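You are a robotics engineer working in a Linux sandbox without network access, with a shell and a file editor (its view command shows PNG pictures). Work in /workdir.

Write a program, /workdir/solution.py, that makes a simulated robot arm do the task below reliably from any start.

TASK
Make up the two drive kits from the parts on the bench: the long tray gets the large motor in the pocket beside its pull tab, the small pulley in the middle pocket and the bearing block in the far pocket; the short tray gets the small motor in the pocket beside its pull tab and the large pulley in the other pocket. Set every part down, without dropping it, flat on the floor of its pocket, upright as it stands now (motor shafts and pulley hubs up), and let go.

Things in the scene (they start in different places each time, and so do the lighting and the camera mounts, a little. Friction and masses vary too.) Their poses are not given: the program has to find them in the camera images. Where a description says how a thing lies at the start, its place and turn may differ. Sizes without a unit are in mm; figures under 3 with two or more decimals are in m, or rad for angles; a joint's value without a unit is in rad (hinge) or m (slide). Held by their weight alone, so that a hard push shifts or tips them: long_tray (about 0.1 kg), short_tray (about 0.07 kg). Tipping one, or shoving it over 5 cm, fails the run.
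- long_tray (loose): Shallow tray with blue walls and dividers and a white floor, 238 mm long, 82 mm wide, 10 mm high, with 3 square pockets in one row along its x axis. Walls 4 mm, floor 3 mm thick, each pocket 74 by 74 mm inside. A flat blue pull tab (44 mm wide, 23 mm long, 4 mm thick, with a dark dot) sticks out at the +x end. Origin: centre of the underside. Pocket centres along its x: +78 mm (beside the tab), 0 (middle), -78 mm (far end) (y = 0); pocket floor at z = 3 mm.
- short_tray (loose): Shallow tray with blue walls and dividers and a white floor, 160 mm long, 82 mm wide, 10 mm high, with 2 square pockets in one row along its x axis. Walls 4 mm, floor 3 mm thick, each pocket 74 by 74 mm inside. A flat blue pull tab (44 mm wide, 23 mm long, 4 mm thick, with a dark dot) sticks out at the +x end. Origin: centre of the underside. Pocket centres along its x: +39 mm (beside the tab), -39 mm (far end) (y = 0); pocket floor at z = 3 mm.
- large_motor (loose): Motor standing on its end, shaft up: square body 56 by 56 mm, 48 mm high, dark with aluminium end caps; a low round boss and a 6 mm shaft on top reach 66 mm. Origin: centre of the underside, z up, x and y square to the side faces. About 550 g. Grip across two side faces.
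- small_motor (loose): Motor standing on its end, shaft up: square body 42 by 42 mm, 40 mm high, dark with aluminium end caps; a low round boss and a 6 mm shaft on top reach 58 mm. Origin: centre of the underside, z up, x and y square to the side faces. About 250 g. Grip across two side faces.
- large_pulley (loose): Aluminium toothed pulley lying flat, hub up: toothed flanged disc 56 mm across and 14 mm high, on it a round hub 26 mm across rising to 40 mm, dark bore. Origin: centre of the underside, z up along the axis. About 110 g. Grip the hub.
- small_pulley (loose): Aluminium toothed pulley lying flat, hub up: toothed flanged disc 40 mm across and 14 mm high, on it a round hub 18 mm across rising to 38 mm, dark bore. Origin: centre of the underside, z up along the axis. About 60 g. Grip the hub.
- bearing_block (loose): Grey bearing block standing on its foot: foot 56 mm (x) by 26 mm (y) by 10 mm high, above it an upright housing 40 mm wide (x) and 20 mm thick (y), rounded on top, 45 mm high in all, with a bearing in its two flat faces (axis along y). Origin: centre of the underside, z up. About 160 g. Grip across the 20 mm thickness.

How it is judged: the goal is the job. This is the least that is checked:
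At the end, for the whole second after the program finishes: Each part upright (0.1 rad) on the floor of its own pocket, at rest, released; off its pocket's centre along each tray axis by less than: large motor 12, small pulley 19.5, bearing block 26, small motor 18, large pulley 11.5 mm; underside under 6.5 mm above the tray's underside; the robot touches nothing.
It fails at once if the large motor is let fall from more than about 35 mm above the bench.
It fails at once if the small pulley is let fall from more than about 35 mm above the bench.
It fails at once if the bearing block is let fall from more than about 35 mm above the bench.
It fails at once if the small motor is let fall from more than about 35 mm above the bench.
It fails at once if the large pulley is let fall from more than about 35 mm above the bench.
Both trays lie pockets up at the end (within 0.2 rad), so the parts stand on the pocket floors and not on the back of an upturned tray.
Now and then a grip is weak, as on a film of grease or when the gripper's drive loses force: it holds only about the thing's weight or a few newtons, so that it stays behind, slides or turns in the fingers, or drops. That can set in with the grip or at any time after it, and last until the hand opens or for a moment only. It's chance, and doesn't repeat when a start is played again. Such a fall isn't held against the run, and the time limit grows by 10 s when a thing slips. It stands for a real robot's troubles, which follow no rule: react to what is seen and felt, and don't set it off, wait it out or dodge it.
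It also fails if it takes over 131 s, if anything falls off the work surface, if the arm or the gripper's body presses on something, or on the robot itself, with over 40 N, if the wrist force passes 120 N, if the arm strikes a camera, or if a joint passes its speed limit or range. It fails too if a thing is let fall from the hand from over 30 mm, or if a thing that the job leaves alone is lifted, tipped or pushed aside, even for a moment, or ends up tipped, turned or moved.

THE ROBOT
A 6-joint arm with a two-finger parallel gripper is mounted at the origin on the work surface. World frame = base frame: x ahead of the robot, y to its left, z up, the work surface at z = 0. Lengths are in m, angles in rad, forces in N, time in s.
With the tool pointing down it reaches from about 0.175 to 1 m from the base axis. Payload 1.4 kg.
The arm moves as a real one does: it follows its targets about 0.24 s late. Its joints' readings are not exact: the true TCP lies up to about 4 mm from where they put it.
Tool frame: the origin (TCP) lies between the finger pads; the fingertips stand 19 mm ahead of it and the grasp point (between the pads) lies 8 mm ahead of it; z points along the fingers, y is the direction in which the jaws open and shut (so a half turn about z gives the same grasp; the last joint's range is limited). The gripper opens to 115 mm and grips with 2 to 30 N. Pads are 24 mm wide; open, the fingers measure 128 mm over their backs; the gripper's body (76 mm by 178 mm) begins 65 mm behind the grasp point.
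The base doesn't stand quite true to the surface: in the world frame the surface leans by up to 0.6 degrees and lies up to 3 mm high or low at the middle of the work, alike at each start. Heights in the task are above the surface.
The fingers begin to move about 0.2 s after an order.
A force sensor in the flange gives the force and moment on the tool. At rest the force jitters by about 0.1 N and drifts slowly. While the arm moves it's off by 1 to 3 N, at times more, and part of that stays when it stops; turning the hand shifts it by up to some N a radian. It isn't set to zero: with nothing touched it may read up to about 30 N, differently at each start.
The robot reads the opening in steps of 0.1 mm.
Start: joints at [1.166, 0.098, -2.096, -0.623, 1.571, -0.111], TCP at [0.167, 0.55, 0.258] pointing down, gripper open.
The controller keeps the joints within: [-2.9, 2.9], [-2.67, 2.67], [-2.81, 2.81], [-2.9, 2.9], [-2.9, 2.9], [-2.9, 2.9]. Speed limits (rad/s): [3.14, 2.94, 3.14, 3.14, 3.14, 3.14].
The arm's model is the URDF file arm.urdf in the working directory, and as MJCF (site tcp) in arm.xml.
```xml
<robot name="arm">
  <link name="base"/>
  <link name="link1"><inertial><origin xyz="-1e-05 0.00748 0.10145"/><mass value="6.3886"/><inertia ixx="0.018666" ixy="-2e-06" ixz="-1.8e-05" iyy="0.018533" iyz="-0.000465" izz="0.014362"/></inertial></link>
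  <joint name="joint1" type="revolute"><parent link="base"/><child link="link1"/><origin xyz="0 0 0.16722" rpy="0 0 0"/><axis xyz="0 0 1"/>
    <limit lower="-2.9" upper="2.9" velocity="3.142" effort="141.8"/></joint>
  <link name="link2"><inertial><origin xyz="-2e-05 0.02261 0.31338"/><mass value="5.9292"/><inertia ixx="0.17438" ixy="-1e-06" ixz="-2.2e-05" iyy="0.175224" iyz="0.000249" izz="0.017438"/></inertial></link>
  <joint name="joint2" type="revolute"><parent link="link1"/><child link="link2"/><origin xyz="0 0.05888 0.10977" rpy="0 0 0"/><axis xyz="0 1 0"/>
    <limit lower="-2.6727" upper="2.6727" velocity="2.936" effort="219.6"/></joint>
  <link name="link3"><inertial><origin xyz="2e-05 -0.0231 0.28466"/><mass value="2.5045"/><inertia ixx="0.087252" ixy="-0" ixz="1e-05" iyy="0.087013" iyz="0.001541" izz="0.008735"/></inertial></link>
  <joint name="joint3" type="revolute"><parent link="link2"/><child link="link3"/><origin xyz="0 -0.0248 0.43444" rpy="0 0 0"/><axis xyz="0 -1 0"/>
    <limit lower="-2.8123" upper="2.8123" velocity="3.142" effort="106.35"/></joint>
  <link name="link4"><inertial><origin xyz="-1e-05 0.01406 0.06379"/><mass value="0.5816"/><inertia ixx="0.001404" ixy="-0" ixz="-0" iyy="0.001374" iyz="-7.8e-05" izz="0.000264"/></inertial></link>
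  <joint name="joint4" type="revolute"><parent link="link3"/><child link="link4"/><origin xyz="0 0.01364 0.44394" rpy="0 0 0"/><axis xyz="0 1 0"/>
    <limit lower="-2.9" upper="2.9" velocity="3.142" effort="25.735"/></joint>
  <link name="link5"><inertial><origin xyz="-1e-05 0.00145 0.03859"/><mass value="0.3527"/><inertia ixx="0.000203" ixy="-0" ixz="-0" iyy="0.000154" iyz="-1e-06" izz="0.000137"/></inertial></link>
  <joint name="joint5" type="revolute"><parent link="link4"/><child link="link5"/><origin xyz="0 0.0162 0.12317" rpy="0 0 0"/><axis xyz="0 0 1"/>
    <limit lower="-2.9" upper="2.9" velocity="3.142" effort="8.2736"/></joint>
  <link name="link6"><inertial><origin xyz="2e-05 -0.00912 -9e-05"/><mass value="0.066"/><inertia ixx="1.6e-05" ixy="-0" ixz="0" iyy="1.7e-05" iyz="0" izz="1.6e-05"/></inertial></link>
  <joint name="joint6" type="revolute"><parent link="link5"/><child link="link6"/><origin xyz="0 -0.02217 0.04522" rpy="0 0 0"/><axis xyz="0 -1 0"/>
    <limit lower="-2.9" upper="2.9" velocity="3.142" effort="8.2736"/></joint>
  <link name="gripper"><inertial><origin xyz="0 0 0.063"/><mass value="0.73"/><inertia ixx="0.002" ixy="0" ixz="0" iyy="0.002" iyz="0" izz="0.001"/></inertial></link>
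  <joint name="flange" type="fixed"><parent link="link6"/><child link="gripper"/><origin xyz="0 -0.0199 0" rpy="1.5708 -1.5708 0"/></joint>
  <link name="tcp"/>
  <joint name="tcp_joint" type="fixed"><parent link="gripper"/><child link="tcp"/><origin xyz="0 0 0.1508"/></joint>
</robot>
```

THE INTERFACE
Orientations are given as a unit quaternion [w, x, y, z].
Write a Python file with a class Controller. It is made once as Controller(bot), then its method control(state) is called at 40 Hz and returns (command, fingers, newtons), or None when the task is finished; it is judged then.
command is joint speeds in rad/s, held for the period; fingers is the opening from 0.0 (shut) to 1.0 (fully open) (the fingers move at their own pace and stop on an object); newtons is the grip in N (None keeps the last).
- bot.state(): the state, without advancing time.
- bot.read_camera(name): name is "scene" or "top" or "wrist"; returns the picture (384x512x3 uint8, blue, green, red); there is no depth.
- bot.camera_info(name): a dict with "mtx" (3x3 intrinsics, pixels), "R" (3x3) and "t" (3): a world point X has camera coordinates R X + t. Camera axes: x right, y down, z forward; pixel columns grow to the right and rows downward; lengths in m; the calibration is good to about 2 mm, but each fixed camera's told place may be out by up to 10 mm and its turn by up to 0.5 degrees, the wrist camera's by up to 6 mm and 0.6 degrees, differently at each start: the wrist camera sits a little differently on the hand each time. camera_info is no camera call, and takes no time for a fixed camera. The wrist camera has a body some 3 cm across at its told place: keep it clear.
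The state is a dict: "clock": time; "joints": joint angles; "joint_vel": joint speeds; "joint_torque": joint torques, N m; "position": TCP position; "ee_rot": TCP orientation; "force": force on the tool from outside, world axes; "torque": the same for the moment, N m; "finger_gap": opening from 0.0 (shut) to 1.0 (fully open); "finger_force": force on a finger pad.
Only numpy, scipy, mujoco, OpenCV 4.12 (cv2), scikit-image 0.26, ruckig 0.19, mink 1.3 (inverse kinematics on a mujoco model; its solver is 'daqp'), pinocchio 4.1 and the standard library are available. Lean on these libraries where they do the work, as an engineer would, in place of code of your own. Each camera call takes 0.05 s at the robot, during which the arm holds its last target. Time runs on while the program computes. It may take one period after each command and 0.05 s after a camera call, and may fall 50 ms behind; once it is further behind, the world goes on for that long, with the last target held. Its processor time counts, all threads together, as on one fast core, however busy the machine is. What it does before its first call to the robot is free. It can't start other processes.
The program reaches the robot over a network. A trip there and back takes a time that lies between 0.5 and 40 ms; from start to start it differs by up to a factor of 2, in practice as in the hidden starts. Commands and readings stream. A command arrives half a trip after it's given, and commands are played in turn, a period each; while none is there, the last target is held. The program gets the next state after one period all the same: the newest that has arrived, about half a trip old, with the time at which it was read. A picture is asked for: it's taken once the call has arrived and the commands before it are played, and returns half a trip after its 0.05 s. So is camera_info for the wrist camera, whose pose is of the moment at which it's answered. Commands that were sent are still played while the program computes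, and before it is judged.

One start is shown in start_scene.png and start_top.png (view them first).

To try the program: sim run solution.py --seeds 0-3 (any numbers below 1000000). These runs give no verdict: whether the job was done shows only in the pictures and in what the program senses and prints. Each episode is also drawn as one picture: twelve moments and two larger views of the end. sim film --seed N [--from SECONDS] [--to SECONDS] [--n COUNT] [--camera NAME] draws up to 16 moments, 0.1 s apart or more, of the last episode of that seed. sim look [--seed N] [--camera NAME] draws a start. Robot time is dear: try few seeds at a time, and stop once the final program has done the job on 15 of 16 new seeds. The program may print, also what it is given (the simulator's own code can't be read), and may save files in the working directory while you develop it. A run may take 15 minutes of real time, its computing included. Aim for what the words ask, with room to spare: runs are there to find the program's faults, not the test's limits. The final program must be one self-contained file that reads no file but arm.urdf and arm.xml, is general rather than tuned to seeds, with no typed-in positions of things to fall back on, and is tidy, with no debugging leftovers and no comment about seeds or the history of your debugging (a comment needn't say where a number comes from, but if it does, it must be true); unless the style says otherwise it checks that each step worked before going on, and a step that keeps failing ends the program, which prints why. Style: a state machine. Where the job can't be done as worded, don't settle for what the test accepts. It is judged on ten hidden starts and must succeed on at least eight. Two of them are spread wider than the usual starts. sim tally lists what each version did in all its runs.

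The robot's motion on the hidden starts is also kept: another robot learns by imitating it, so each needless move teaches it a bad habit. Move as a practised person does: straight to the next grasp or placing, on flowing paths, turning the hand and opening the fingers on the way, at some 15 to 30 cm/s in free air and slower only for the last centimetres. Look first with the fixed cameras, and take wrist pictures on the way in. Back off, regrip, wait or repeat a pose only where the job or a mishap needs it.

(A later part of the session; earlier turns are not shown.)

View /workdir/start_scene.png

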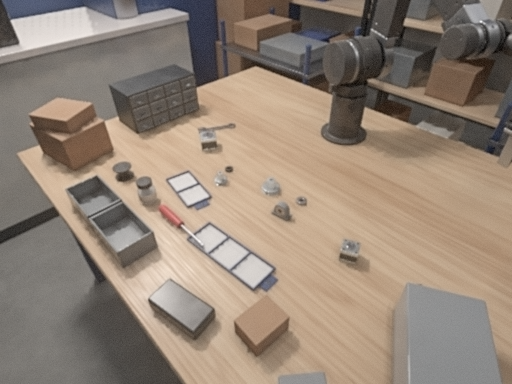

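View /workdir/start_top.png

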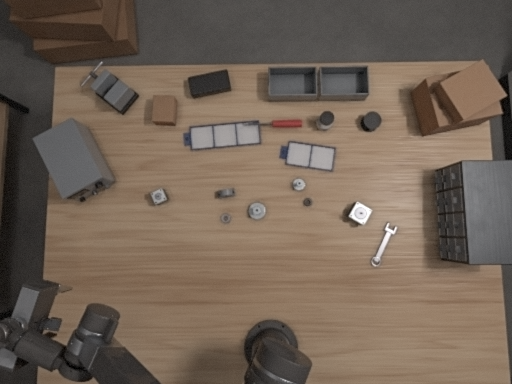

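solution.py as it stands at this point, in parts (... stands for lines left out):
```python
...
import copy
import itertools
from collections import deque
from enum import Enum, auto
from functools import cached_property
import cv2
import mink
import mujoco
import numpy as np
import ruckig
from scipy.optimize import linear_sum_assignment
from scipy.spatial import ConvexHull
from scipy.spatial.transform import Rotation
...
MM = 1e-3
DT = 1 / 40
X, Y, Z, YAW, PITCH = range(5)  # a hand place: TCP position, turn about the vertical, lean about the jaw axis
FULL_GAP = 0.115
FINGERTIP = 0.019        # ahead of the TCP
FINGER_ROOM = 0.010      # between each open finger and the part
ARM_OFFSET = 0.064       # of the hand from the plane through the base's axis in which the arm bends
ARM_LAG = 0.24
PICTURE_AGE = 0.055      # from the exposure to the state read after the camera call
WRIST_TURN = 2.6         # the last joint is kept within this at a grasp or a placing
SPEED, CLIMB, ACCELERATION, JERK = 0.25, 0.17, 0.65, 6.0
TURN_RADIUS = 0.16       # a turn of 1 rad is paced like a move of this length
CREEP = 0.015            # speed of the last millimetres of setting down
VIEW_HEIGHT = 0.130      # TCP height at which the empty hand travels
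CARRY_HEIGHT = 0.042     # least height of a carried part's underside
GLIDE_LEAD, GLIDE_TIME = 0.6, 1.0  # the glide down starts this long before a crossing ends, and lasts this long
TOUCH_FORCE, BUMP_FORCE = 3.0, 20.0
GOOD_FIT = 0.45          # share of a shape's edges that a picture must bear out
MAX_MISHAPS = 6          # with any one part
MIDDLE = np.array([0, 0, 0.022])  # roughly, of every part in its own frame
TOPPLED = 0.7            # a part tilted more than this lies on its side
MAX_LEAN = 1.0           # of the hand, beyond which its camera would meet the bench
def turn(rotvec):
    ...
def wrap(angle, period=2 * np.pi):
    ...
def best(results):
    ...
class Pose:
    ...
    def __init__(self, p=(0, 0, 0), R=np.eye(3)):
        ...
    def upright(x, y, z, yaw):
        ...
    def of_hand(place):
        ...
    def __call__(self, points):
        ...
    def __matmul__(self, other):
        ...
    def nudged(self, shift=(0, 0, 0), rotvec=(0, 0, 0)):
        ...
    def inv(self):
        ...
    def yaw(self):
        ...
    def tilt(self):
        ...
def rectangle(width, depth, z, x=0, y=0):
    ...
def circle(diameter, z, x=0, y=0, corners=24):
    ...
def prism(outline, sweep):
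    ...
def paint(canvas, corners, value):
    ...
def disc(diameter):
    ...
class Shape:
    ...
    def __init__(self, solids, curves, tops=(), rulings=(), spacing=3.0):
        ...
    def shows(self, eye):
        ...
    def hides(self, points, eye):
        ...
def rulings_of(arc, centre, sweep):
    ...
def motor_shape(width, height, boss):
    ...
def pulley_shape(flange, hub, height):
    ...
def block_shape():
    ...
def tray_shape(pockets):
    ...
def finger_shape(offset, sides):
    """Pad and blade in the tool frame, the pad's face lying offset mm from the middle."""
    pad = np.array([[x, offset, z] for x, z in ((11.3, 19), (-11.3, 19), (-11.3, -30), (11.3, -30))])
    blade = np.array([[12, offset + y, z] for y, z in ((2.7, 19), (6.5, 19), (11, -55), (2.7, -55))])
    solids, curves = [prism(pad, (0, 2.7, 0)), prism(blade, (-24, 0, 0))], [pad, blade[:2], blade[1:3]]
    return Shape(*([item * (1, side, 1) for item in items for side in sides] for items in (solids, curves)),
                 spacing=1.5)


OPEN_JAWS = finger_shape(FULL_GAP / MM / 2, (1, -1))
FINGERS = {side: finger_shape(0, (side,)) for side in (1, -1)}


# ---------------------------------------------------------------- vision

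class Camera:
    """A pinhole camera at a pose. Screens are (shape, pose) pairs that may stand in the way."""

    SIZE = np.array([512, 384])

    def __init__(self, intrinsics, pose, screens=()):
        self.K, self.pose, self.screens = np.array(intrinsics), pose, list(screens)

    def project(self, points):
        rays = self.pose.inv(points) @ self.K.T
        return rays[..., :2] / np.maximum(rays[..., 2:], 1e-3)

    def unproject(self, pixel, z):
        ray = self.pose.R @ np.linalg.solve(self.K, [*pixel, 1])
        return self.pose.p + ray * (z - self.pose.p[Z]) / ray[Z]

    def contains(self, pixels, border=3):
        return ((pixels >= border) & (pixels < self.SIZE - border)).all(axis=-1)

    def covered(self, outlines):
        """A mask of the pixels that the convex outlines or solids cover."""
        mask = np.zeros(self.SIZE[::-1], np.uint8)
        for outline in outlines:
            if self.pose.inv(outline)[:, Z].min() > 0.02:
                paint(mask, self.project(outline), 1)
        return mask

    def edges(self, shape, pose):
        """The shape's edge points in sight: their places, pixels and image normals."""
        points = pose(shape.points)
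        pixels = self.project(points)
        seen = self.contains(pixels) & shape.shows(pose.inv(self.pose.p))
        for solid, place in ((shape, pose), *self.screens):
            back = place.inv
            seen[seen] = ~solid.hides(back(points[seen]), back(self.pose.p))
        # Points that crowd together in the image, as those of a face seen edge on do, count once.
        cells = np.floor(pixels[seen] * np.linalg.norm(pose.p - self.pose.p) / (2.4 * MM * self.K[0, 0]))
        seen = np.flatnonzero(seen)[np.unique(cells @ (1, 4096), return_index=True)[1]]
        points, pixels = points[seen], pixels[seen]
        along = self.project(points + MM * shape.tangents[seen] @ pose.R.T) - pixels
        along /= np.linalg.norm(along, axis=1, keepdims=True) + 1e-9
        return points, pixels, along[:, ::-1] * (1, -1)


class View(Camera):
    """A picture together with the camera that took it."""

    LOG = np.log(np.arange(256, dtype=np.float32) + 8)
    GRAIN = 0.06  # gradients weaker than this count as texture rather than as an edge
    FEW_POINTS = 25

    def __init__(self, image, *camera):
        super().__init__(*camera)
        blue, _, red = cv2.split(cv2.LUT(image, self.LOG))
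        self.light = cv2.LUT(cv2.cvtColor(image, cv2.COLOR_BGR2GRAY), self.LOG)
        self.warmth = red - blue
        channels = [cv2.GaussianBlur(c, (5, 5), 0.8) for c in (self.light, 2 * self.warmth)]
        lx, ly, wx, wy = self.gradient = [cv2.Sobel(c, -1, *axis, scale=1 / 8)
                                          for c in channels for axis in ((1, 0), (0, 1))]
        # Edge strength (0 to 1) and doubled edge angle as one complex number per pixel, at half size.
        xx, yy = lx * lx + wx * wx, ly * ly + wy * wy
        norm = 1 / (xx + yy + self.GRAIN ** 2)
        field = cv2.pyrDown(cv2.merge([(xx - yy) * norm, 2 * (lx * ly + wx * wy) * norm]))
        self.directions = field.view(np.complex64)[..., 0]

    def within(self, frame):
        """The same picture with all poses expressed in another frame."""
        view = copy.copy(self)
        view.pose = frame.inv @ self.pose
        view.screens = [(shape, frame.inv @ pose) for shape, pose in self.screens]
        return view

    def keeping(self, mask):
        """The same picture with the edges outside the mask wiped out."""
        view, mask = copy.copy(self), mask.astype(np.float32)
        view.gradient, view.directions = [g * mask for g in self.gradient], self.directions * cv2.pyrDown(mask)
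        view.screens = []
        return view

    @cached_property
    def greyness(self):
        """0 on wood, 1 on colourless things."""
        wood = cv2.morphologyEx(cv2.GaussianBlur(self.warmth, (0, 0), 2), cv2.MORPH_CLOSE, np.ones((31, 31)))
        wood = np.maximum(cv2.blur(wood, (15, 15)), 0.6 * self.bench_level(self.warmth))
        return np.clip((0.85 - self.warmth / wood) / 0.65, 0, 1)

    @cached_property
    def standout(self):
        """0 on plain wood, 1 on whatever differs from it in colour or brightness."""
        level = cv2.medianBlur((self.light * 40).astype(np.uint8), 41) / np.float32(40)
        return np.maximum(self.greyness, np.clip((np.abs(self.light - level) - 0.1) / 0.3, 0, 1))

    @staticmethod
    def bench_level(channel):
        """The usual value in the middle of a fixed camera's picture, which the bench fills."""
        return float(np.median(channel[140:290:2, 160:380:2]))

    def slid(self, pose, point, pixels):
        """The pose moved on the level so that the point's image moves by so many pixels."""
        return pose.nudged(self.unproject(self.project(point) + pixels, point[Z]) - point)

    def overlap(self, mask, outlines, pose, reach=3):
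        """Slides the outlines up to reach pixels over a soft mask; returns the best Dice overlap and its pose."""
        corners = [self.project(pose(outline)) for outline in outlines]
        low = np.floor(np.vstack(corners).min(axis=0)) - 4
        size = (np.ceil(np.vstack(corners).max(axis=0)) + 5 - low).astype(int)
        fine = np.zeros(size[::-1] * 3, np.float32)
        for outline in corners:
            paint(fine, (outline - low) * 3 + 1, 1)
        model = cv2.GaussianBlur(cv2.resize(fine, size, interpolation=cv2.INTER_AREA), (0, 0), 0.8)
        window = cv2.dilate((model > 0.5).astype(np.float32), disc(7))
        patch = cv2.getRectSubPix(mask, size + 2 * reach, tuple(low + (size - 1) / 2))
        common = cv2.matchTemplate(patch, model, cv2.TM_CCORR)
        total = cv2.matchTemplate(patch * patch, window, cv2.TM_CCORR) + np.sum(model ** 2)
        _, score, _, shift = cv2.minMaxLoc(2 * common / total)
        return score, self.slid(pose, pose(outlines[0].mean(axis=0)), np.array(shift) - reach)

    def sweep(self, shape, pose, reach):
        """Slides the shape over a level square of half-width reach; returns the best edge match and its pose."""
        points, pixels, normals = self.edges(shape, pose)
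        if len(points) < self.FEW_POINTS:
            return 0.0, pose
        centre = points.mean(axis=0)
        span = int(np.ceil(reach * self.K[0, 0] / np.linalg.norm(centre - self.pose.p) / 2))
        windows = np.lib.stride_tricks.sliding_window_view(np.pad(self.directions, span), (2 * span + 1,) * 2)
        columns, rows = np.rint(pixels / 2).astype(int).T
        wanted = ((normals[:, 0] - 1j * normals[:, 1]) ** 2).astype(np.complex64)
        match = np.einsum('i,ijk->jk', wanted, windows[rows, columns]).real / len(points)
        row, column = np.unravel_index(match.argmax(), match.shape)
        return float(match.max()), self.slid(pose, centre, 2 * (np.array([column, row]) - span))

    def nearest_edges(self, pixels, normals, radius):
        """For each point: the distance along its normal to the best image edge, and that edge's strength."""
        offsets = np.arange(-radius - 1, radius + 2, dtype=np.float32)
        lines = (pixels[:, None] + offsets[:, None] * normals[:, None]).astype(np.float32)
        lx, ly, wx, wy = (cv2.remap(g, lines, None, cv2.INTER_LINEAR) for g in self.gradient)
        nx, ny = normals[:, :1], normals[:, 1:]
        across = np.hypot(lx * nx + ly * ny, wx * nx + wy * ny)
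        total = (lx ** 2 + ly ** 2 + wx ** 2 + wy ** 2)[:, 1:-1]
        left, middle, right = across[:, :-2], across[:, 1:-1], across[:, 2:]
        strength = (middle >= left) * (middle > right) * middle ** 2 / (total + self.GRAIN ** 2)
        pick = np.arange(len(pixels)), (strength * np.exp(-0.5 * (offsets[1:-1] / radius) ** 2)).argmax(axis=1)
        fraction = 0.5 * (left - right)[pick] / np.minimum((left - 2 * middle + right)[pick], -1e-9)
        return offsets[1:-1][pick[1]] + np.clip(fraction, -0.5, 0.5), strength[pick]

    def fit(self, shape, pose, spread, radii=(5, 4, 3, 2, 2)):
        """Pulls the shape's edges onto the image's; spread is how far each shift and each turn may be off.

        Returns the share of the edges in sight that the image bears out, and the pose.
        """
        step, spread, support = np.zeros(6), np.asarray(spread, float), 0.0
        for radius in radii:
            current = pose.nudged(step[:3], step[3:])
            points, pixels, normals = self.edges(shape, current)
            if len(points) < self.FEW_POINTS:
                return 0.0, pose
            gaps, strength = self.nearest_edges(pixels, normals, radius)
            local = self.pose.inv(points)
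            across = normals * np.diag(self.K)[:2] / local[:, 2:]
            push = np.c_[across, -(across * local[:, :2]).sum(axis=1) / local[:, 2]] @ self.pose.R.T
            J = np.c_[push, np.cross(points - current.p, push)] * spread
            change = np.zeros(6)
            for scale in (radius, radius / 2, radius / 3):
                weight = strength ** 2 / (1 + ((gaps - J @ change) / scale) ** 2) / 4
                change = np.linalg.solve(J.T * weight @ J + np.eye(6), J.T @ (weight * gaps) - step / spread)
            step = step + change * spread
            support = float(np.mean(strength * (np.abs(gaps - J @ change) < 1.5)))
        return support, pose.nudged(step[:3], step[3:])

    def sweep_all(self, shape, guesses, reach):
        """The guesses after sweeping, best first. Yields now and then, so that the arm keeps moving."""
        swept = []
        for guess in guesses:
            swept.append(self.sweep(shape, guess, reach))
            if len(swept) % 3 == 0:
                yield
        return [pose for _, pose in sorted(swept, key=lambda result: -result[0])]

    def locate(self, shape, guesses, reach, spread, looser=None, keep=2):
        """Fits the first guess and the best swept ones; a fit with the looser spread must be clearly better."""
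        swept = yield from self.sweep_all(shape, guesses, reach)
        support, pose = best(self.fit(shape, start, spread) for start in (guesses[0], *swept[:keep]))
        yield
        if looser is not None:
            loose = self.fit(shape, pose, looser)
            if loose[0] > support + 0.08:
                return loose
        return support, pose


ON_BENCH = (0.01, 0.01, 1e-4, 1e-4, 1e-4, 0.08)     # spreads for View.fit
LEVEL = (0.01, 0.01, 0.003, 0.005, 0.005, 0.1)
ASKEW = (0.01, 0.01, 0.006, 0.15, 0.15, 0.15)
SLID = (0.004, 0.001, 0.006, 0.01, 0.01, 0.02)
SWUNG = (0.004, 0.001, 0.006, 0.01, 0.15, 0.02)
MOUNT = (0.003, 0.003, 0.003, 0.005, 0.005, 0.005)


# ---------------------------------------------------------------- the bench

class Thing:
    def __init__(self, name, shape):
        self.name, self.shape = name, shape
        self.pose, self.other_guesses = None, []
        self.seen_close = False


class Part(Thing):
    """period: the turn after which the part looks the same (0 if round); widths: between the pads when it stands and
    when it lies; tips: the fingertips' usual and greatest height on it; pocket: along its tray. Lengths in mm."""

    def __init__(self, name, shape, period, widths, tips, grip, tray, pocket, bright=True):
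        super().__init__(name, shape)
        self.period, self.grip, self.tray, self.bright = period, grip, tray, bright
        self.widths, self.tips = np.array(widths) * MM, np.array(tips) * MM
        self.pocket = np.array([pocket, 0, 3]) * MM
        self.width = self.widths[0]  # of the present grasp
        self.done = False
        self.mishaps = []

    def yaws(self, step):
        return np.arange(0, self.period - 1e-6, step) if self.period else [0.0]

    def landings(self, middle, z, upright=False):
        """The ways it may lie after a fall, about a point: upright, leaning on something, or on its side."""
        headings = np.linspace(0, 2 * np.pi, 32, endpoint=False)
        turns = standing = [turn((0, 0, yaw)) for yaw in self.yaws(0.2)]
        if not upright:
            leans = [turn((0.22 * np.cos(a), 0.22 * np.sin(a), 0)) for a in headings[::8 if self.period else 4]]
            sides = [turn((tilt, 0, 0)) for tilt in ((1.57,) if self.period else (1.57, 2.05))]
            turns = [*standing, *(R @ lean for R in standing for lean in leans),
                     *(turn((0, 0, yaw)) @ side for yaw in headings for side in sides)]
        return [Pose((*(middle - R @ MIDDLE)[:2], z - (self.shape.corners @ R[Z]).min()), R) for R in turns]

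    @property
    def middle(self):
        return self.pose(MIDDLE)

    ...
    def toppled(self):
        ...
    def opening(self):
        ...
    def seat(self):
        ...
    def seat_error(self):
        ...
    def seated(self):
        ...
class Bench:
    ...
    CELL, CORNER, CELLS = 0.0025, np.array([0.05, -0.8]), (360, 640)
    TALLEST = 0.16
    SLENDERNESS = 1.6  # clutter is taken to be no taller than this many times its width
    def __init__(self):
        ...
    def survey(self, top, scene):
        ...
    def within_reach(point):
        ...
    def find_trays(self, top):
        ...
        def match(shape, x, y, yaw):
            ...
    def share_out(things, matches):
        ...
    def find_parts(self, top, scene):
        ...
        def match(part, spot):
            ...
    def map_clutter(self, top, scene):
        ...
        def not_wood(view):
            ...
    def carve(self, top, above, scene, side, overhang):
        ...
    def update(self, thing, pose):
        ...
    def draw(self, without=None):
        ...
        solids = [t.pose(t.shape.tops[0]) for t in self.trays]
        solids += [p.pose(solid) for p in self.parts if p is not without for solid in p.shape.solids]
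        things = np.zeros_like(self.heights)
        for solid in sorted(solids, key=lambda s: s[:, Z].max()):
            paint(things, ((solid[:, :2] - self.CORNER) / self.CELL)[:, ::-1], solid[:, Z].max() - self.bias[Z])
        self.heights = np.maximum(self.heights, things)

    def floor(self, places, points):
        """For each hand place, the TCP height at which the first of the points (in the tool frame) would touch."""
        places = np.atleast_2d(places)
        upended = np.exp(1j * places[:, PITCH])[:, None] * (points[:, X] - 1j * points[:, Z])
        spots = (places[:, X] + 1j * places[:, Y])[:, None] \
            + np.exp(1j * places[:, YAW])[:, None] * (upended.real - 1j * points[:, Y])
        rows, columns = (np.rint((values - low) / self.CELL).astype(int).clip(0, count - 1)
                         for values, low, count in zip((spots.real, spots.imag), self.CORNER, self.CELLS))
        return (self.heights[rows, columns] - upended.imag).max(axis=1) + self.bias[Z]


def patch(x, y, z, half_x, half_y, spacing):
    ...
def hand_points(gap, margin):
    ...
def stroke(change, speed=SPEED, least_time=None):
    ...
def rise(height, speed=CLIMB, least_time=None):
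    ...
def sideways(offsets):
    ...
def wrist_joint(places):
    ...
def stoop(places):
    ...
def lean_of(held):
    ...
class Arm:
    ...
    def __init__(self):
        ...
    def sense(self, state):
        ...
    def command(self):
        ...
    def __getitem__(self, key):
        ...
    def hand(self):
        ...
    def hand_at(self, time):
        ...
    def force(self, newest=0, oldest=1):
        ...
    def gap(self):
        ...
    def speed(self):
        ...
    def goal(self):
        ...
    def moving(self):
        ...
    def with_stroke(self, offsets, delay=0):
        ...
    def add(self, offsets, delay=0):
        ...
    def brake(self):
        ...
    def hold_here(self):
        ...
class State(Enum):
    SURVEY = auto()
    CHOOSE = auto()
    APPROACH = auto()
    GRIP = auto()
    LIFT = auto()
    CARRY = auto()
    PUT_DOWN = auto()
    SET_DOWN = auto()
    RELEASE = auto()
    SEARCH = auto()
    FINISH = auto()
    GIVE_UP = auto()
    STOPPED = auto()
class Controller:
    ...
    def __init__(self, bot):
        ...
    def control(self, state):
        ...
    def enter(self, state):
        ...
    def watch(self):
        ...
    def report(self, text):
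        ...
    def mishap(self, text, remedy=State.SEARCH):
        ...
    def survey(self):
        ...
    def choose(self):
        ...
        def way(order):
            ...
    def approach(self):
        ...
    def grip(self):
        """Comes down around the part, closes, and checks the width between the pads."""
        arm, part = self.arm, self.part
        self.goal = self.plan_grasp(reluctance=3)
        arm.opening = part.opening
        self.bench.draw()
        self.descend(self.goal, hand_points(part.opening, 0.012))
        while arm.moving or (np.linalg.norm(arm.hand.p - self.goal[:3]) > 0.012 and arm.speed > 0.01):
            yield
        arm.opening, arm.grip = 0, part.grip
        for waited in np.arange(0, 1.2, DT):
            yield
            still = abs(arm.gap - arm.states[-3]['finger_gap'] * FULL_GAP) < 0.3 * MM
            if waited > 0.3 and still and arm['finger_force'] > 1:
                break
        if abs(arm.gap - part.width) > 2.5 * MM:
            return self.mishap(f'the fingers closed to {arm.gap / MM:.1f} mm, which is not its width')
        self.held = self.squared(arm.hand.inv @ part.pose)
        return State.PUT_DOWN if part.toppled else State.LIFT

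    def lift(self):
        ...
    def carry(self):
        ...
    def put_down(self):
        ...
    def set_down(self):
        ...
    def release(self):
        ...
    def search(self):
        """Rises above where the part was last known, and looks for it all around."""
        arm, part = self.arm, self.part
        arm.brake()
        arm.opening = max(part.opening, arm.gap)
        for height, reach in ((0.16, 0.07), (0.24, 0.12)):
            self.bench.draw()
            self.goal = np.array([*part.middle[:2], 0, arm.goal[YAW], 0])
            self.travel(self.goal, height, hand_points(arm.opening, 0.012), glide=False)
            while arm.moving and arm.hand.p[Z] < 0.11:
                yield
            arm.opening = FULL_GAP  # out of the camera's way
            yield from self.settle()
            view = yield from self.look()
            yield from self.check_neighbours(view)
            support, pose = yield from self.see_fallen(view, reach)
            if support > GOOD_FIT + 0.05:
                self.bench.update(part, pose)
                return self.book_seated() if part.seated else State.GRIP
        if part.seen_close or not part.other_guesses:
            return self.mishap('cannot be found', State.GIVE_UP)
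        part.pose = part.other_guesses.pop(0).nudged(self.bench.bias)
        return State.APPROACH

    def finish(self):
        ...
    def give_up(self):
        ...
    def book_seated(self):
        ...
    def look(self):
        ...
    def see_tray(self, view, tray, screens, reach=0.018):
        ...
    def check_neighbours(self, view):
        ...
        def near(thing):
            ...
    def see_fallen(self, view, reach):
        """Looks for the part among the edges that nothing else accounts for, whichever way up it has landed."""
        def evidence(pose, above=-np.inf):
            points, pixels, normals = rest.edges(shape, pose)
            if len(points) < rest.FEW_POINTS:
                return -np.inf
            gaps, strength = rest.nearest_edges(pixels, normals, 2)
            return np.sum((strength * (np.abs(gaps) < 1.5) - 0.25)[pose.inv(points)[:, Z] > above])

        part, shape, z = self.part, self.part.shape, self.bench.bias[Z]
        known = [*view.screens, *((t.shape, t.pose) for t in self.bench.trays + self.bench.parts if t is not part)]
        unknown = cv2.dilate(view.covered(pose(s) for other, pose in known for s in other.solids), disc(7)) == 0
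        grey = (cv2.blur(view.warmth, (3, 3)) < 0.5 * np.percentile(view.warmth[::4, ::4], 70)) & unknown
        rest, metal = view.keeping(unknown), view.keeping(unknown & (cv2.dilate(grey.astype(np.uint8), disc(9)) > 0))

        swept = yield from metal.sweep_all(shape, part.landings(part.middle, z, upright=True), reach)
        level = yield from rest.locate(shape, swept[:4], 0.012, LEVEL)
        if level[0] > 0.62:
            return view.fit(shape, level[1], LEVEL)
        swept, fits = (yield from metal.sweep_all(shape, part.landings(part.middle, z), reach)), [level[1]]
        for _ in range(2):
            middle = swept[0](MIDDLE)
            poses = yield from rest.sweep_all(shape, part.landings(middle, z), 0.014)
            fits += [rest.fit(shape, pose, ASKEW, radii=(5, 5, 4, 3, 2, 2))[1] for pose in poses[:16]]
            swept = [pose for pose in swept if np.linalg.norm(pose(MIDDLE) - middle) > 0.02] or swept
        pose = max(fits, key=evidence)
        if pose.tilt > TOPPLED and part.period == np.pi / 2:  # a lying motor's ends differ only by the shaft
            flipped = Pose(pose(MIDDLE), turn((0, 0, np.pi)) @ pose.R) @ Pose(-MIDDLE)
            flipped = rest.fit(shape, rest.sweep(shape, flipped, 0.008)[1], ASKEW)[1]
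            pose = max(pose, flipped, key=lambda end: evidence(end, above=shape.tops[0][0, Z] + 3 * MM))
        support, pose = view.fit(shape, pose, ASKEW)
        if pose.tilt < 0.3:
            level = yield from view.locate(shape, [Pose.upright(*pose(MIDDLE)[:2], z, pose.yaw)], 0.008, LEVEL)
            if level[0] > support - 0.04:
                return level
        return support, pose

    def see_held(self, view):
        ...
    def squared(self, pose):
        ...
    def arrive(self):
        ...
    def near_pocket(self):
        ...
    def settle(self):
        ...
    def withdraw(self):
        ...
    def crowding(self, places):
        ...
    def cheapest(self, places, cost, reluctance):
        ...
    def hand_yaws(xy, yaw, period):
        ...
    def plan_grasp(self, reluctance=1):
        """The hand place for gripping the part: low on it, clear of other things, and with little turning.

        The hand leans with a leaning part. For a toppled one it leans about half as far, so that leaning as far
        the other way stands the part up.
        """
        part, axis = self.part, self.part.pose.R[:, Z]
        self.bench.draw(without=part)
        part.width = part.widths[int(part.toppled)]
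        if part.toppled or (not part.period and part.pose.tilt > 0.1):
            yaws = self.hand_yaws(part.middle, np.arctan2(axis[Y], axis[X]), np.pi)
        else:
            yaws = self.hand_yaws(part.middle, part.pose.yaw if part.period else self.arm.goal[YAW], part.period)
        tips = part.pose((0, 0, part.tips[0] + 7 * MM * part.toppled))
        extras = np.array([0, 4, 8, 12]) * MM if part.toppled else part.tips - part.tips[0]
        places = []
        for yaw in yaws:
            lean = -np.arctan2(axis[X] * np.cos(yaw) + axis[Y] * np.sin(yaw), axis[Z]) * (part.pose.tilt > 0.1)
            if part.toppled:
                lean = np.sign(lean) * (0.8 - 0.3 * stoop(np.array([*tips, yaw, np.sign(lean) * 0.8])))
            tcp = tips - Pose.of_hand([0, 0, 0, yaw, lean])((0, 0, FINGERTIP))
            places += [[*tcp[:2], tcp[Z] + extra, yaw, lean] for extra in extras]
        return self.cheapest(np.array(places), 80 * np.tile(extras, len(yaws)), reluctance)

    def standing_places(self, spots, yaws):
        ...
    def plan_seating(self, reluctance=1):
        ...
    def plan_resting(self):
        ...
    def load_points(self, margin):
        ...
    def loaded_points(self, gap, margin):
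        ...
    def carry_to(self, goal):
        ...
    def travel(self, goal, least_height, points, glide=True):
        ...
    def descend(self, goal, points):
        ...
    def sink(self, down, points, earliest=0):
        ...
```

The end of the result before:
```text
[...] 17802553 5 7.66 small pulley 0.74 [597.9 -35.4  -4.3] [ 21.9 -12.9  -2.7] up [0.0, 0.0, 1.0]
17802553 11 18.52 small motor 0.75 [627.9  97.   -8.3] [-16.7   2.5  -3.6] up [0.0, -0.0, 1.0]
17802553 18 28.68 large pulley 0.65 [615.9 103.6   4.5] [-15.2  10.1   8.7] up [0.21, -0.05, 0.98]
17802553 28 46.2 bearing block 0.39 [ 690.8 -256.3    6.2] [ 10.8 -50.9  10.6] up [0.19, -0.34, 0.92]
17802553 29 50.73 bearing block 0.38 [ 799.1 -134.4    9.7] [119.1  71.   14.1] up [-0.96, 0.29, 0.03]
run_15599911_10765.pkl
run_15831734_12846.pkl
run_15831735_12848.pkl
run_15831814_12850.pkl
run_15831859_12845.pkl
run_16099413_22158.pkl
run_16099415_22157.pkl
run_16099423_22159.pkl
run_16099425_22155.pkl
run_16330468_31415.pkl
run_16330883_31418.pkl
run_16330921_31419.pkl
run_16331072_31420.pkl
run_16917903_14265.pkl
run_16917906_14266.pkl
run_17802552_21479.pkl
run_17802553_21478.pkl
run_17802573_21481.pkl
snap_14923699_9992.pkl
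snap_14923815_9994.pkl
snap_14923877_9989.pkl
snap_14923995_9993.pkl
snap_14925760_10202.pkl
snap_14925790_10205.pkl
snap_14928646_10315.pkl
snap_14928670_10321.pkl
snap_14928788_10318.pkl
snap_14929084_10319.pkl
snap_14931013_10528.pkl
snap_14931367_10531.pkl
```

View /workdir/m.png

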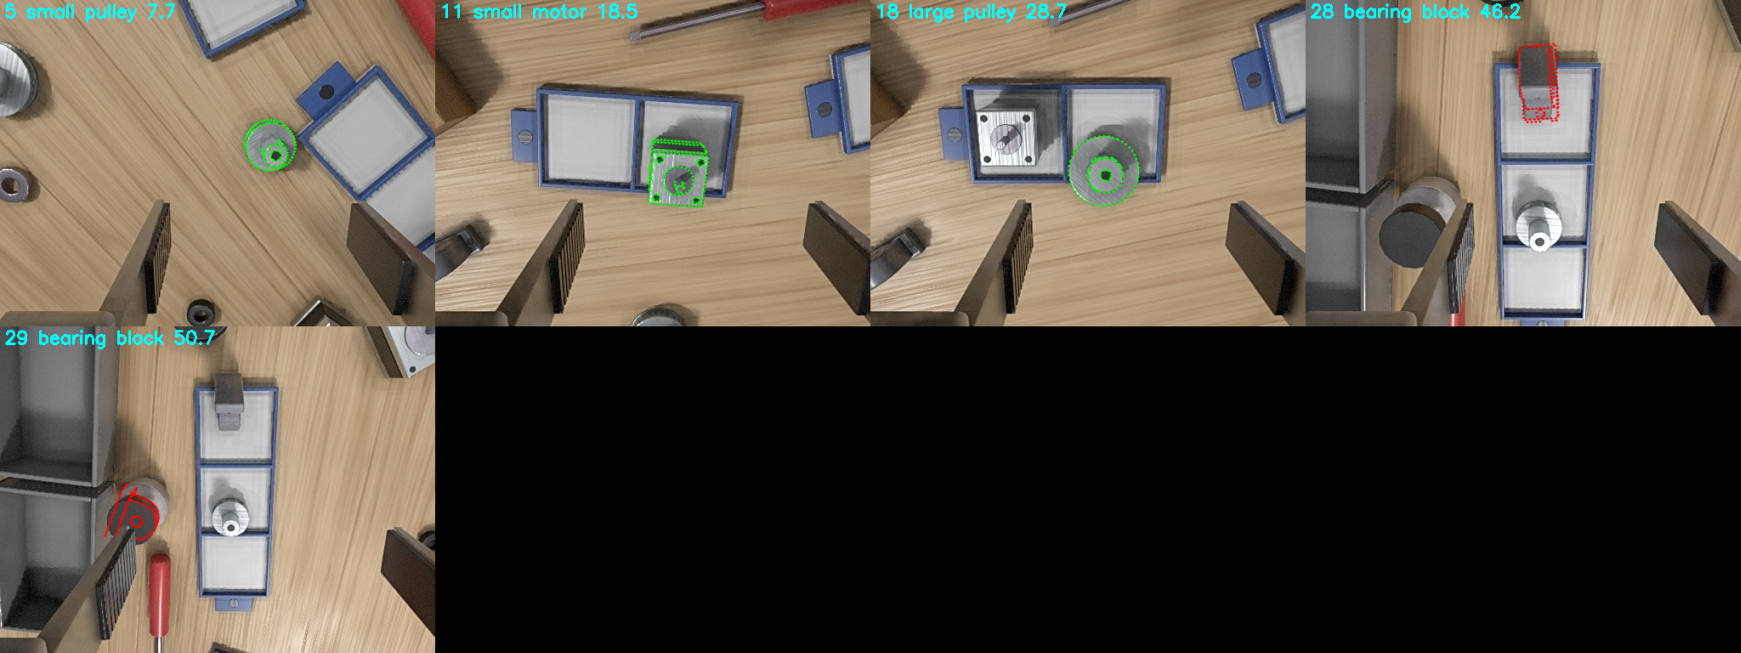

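```bash
cd /workdir && cat > dev/t12.py <<'E'
import sys;sys.path.insert(0,'.')
from solution import *
import pickle,glob
np.set_printoptions(precision=2,suppress=True,linewidth=200)
D=pickle.load(open(glob.glob('data/run_*17802553*')[0],'rb'));K=D['info']['wrist']['mtx'];M=Pose(*D['mount'])
p=D['pics'][28];H=Pose(*p['hand']);V=View(p['im'],K,H@M,[]);r=[r for r in D['rec'] if r['pic']==28][-1]
B=Bench();part=B.parts[2]
res=[]
mid=Pose(r['p'],r['R'])(MIDDLE)
for g in part.landings(mid,-.002):
    s,P=V.sweep(part.shape,g,.014); s2,P2=V.fit(part.shape,P,ASKEW,radii=(5,5,4,3,2,2)); res.append((s2,s,P2))
res.sort(key=lambda r:-r[0]);ims=[]
for s2,s,P in res[:6]:
    print(round(s2,2),round(s,2),P.p*1e3,P.R[:,2],len(V.edges(part.shape,P)[0]))
    im=cv2.resize(cv2.convertScaleAbs(p['im'],alpha=1.4),None,fx=4,fy=4,interpolation=cv2.INTER_CUBIC)
    for q in V.edges(part.shape,P)[1]: cv2.circle(im,tuple(np.rint(q*4+1.5).astype(int)),2,(0,255,0),-1)
    ims.append(im[140:640,950:1250])
cv2.imwrite('m.png',np.hstack(ims))
E
OMP_NUM_THREADS=1 python dev/t12.py
```

View /workdir/m.png

```text
0.41 0.14 [ 680.94 -261.2     6.06] [-0.14 -0.05  0.99] 104
0.38 0.19 [ 692.16 -256.1     7.23] [ 0.12 -0.33  0.94] 113
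0.37 0.16 [ 679.53 -261.18    0.71] [ 0.02 -0.02  1.  ] 115
0.37 0.22 [ 693.17 -259.81    6.92] [0.04 0.22 0.97] 113
0.37 0.23 [ 678.77 -261.62    4.7 ] [ 0.21 -0.    0.98] 110
0.37 0.24 [ 679.89 -261.41    1.59] [-0.   -0.03  1.  ] 120
```

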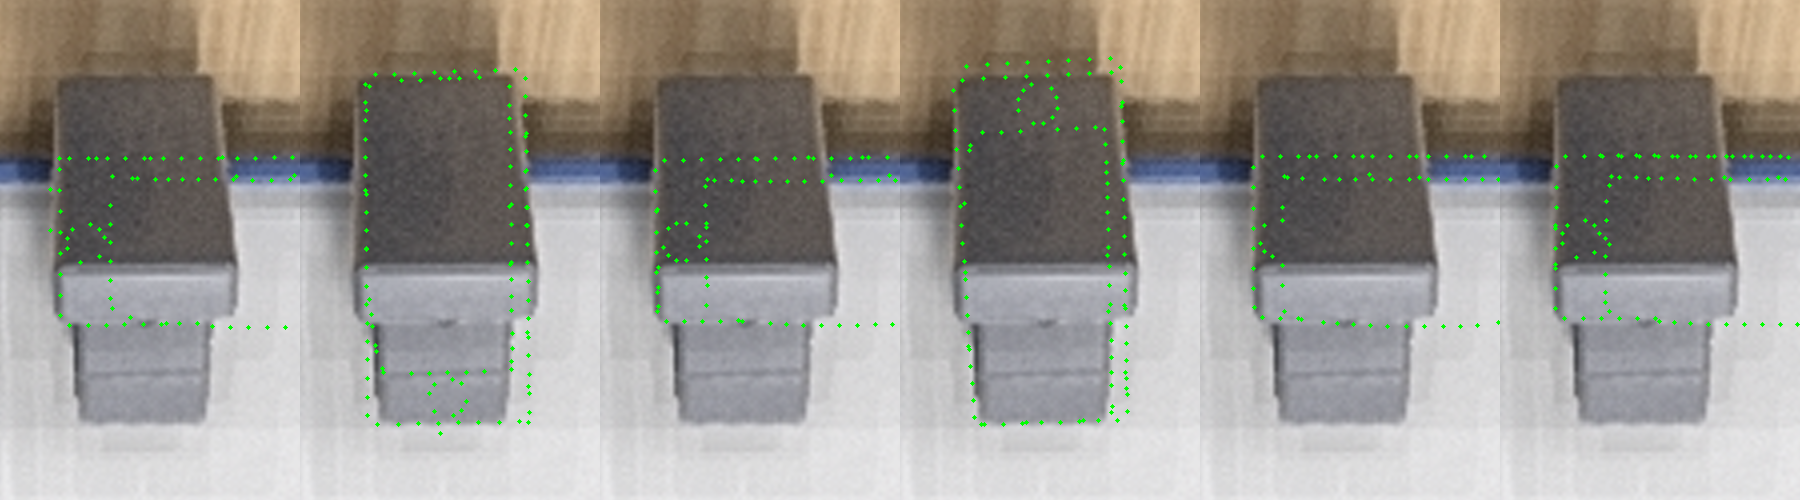

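```bash
cd /workdir && python - <<'E'
s=open('solution.py').read()
def rep(a,b):
    global s
    assert s.count(a)==1,(s.count(a),a)
    s=s.replace(a,b)
rep("""            sides = [turn((tilt, 0, 0)) for tilt in ((1.57,) if self.period else (1.57, 2.05))]
""","""            sides = [turn((np.pi / 2, 0, 0))] + [turn((0, 2.0, 0))] * (not self.square)
""")
rep("""    @property
    def middle(self):
""","""    @property
    def square(self):
        return self.period == np.pi / 2

    @property
    def middle(self):
""")
rep("if pose.tilt > TOPPLED and part.period == np.pi / 2:","if pose.tilt > TOPPLED and part.square:")
rep('''    """period: the turn after which the part looks the same (0 if round); widths: between the pads when it stands and
    when it lies; tips: the fingertips' usual and greatest height on it; pocket: along its tray. Lengths in mm."""''',
'''    """period: the turn after which the part looks the same (0 if round); widths: between the pads, along its y and its
    x; tips: the fingertips' usual and greatest height on it; pocket: along its tray. Lengths in mm."""''')
rep("part.width = part.widths[int(part.toppled)]","part.width = part.widths[int(abs(part.pose.R[Z, Y]) > 0.7)]")
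rep("""        return self.cheapest(np.array(places), 80 * np.tile(extras, len(yaws)), reluctance)
""","""        askew = np.abs(axis[Y] * np.cos(yaws) - axis[X] * np.sin(yaws))  # the tilt that the hand's lean can't match
        return self.cheapest(np.array(places), np.add.outer(30 * askew, 80 * extras).ravel(), reluctance)
""")
rep("""        if abs(arm.gap - part.width) > 2.5 * MM:
""","""        slant = 0.04 * abs(arm.hand.R[:, Y] @ part.pose.R[:, Z])  # a part leaning across the jaws seems wider
        if not -2.5 * MM < arm.gap - part.width < 2.5 * MM + slant:
""")
rep("""        for height, reach in ((0.16, 0.07), (0.24, 0.12)):
            self.bench.draw()
            self.goal = np.array([*part.middle[:2], 0, arm.goal[YAW], 0])
""","""        for height, reach, swing in ((0.16, 0.07, 0), (0.17, 0.09, 1.2), (0.25, 0.14, 0)):
            self.bench.draw()
            self.goal = np.array([*part.middle[:2], 0, arm.goal[YAW] + swing * np.sign(wrist_joint(arm.goal)), 0])
""")
rep("""        unknown = cv2.dilate(view.covered(pose(s) for other, pose in known for s in other.solids), disc(7)) == 0
""","""        solids = [pose(solid) for other, pose in known for solid in other.solids]
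        unknown = cv2.dilate(view.covered(solids + self.bench.tall_clutter()), disc(7)) == 0
""")
rep("""    def floor(self, places, points):
""","""    def tall_clutter(self):
        \"\"\"Rough solids for the clutter that is big enough to be mistaken for a part.\"\"\"
        solids = []
        tall = cv2.erode((self.clutter > 0.025).astype(np.uint8), disc(3))
        for contour in cv2.findContours(tall, cv2.RETR_EXTERNAL, cv2.CHAIN_APPROX_SIMPLE)[0]:
            columns, rows = contour[:, 0].T
            outline = np.c_[self.CORNER + self.CELL * np.c_[rows, columns], np.zeros(len(rows))] + self.bias
            solids.append(prism(outline, (0, 0, min(np.median(self.clutter[rows, columns]), 0.06))))
        return solids

    def floor(self, places, points):
""")
open('solution.py','w').write(s)
E
OMP_NUM_THREADS=1 python dev/t11.py 17802553 17802552 17802573 16917903 16917906
```

View /workdir/m.png

```text
5 small pulley 0.74 [597.95 -35.44  -4.32] [0. 0. 1.] 0.1
11 small motor 0.75 [627.86  97.02  -8.29] [ 0. -0.  1.] 0.2
18 large pulley 0.65 [615.93 103.61   4.52] [ 0.21 -0.05  0.98] 0.7
28 bearing block 0.7 [ 696.48 -272.23   23.17] [-0.11  0.88 -0.46] 1.4
29 bearing block 0.69 [ 695.31 -272.     23.02] [-0.1   0.88 -0.47] 2.3
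5 small pulley 0.71 [578.89  65.85  -3.93] [-0.  0.  1.] 0.1
11 small motor 0.62 [667.96 210.98  -1.75] [-0.03 -0.2   0.98] 0.9
12 small motor 0.67 [660.85 210.19 -10.22] [ 0.1  -0.22  0.97] 0.9
13 small motor 0.63 [661.39 210.29  -9.71] [ 0.1  -0.22  0.97] 0.9
14 small motor 0.65 [661.09 210.62  -9.65] [ 0.12 -0.23  0.97] 1.0
15 small motor 0.64 [669.13 209.68  -3.44] [-0.01 -0.17  0.99] 0.9
5 bearing block 0.61 [588.59 177.2   -1.33] [-0.17  0.01  0.99] 1.4
9 bearing block 0.6 [647.53  74.81  -2.69] [-0. -0.  1.] 1.3
12 large motor 0.69 [649.1  208.86  -6.99] [0.04 0.1  0.99] 1.3
13 large motor 0.71 [650.29 207.01  -5.12] [0.03 0.15 0.99] 1.2
14 large motor 0.72 [651.12 207.46  -4.44] [0.03 0.15 0.99] 1.5
15 large motor 0.72 [650.79 208.26  -4.33] [0.02 0.15 0.99] 1.5
16 large motor 0.72 [650.2  207.89  -5.34] [0.04 0.15 0.99] 1.2
5 small pulley 0.73 [572.82  46.61   3.66] [-0.27 -0.01  0.96] 0.7
6 small pulley 0.71 [573.37  46.37   2.09] [-0.28 -0.02  0.96] 0.8
10 bearing block 0.31 [ 657.82 -160.24   -3.33] [-0. -0.  1.] 1.3
12 bearing block 0.49 [ 631.99 -157.27   25.58] [ 0.94 -0.   -0.34] 1.2
14 bearing block 0.42 [ 711.65 -123.15    9.79] [-0.98 -0.2   0.1 ] 1.2
16 bearing block 0.32 [ 686.72 -121.81   27.06] [-0.9  -0.16 -0.41] 1.6
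18 large pulley 0.69 [ 453.83 -320.28   -4.6 ] [ 0. -0.  1.] 0.0
21 large pulley 0.72 [559.78 -95.67  -5.04] [-0.  0.  1.] 0.1
29 large motor 0.68 [635.31   7.27  -4.98] [-0. -0.  1.] 1.8
36 small motor 0.63 [610.43 100.68   6.05] [-0.33  0.94  0.04] 1.5
38 small motor 0.6 [613.92  85.05   6.23] [-0.35  0.93 -0.11] 1.4
40 small motor 0.58 [622.2   68.72   6.88] [-0.31  0.95 -0.08] 1.3
41 small motor 0.56 [625.92  70.44  12.65] [-0.33  0.94 -0.09] 1.3
5 small pulley 0.74 [598.89 -38.85  -4.61] [0. 0. 1.] 0.1
12 small motor 0.75 [635.29  93.27  -7.36] [-0. -0.  1.] 0.9
20 large pulley 0.62 [642.61  86.73  -3.16] [ 0. -0.  1.] 0.6
27 bearing block 0.73 [641.77 -13.31  -3.35] [-0.01  0.11  0.99] 1.3
28 bearing block 0.54 [752.57  72.16  24.1 ] [-0.21  0.87 -0.45] 1.7
31 large motor 0.65 [ 602.98 -141.52   14.48] [-1.   -0.04 -0.05] 1.1
32 large motor 0.73 [ 598.87 -140.38    4.86] [-1.   -0.04  0.01] 1.7
35 large motor 0.37 [ 642.85 -141.66   21.38] [-1.   -0.05 -0.01] 1.4
36 large motor 0.69 [ 602.95 -145.12   18.45] [-1.   -0.04 -0.05] 1.5
```

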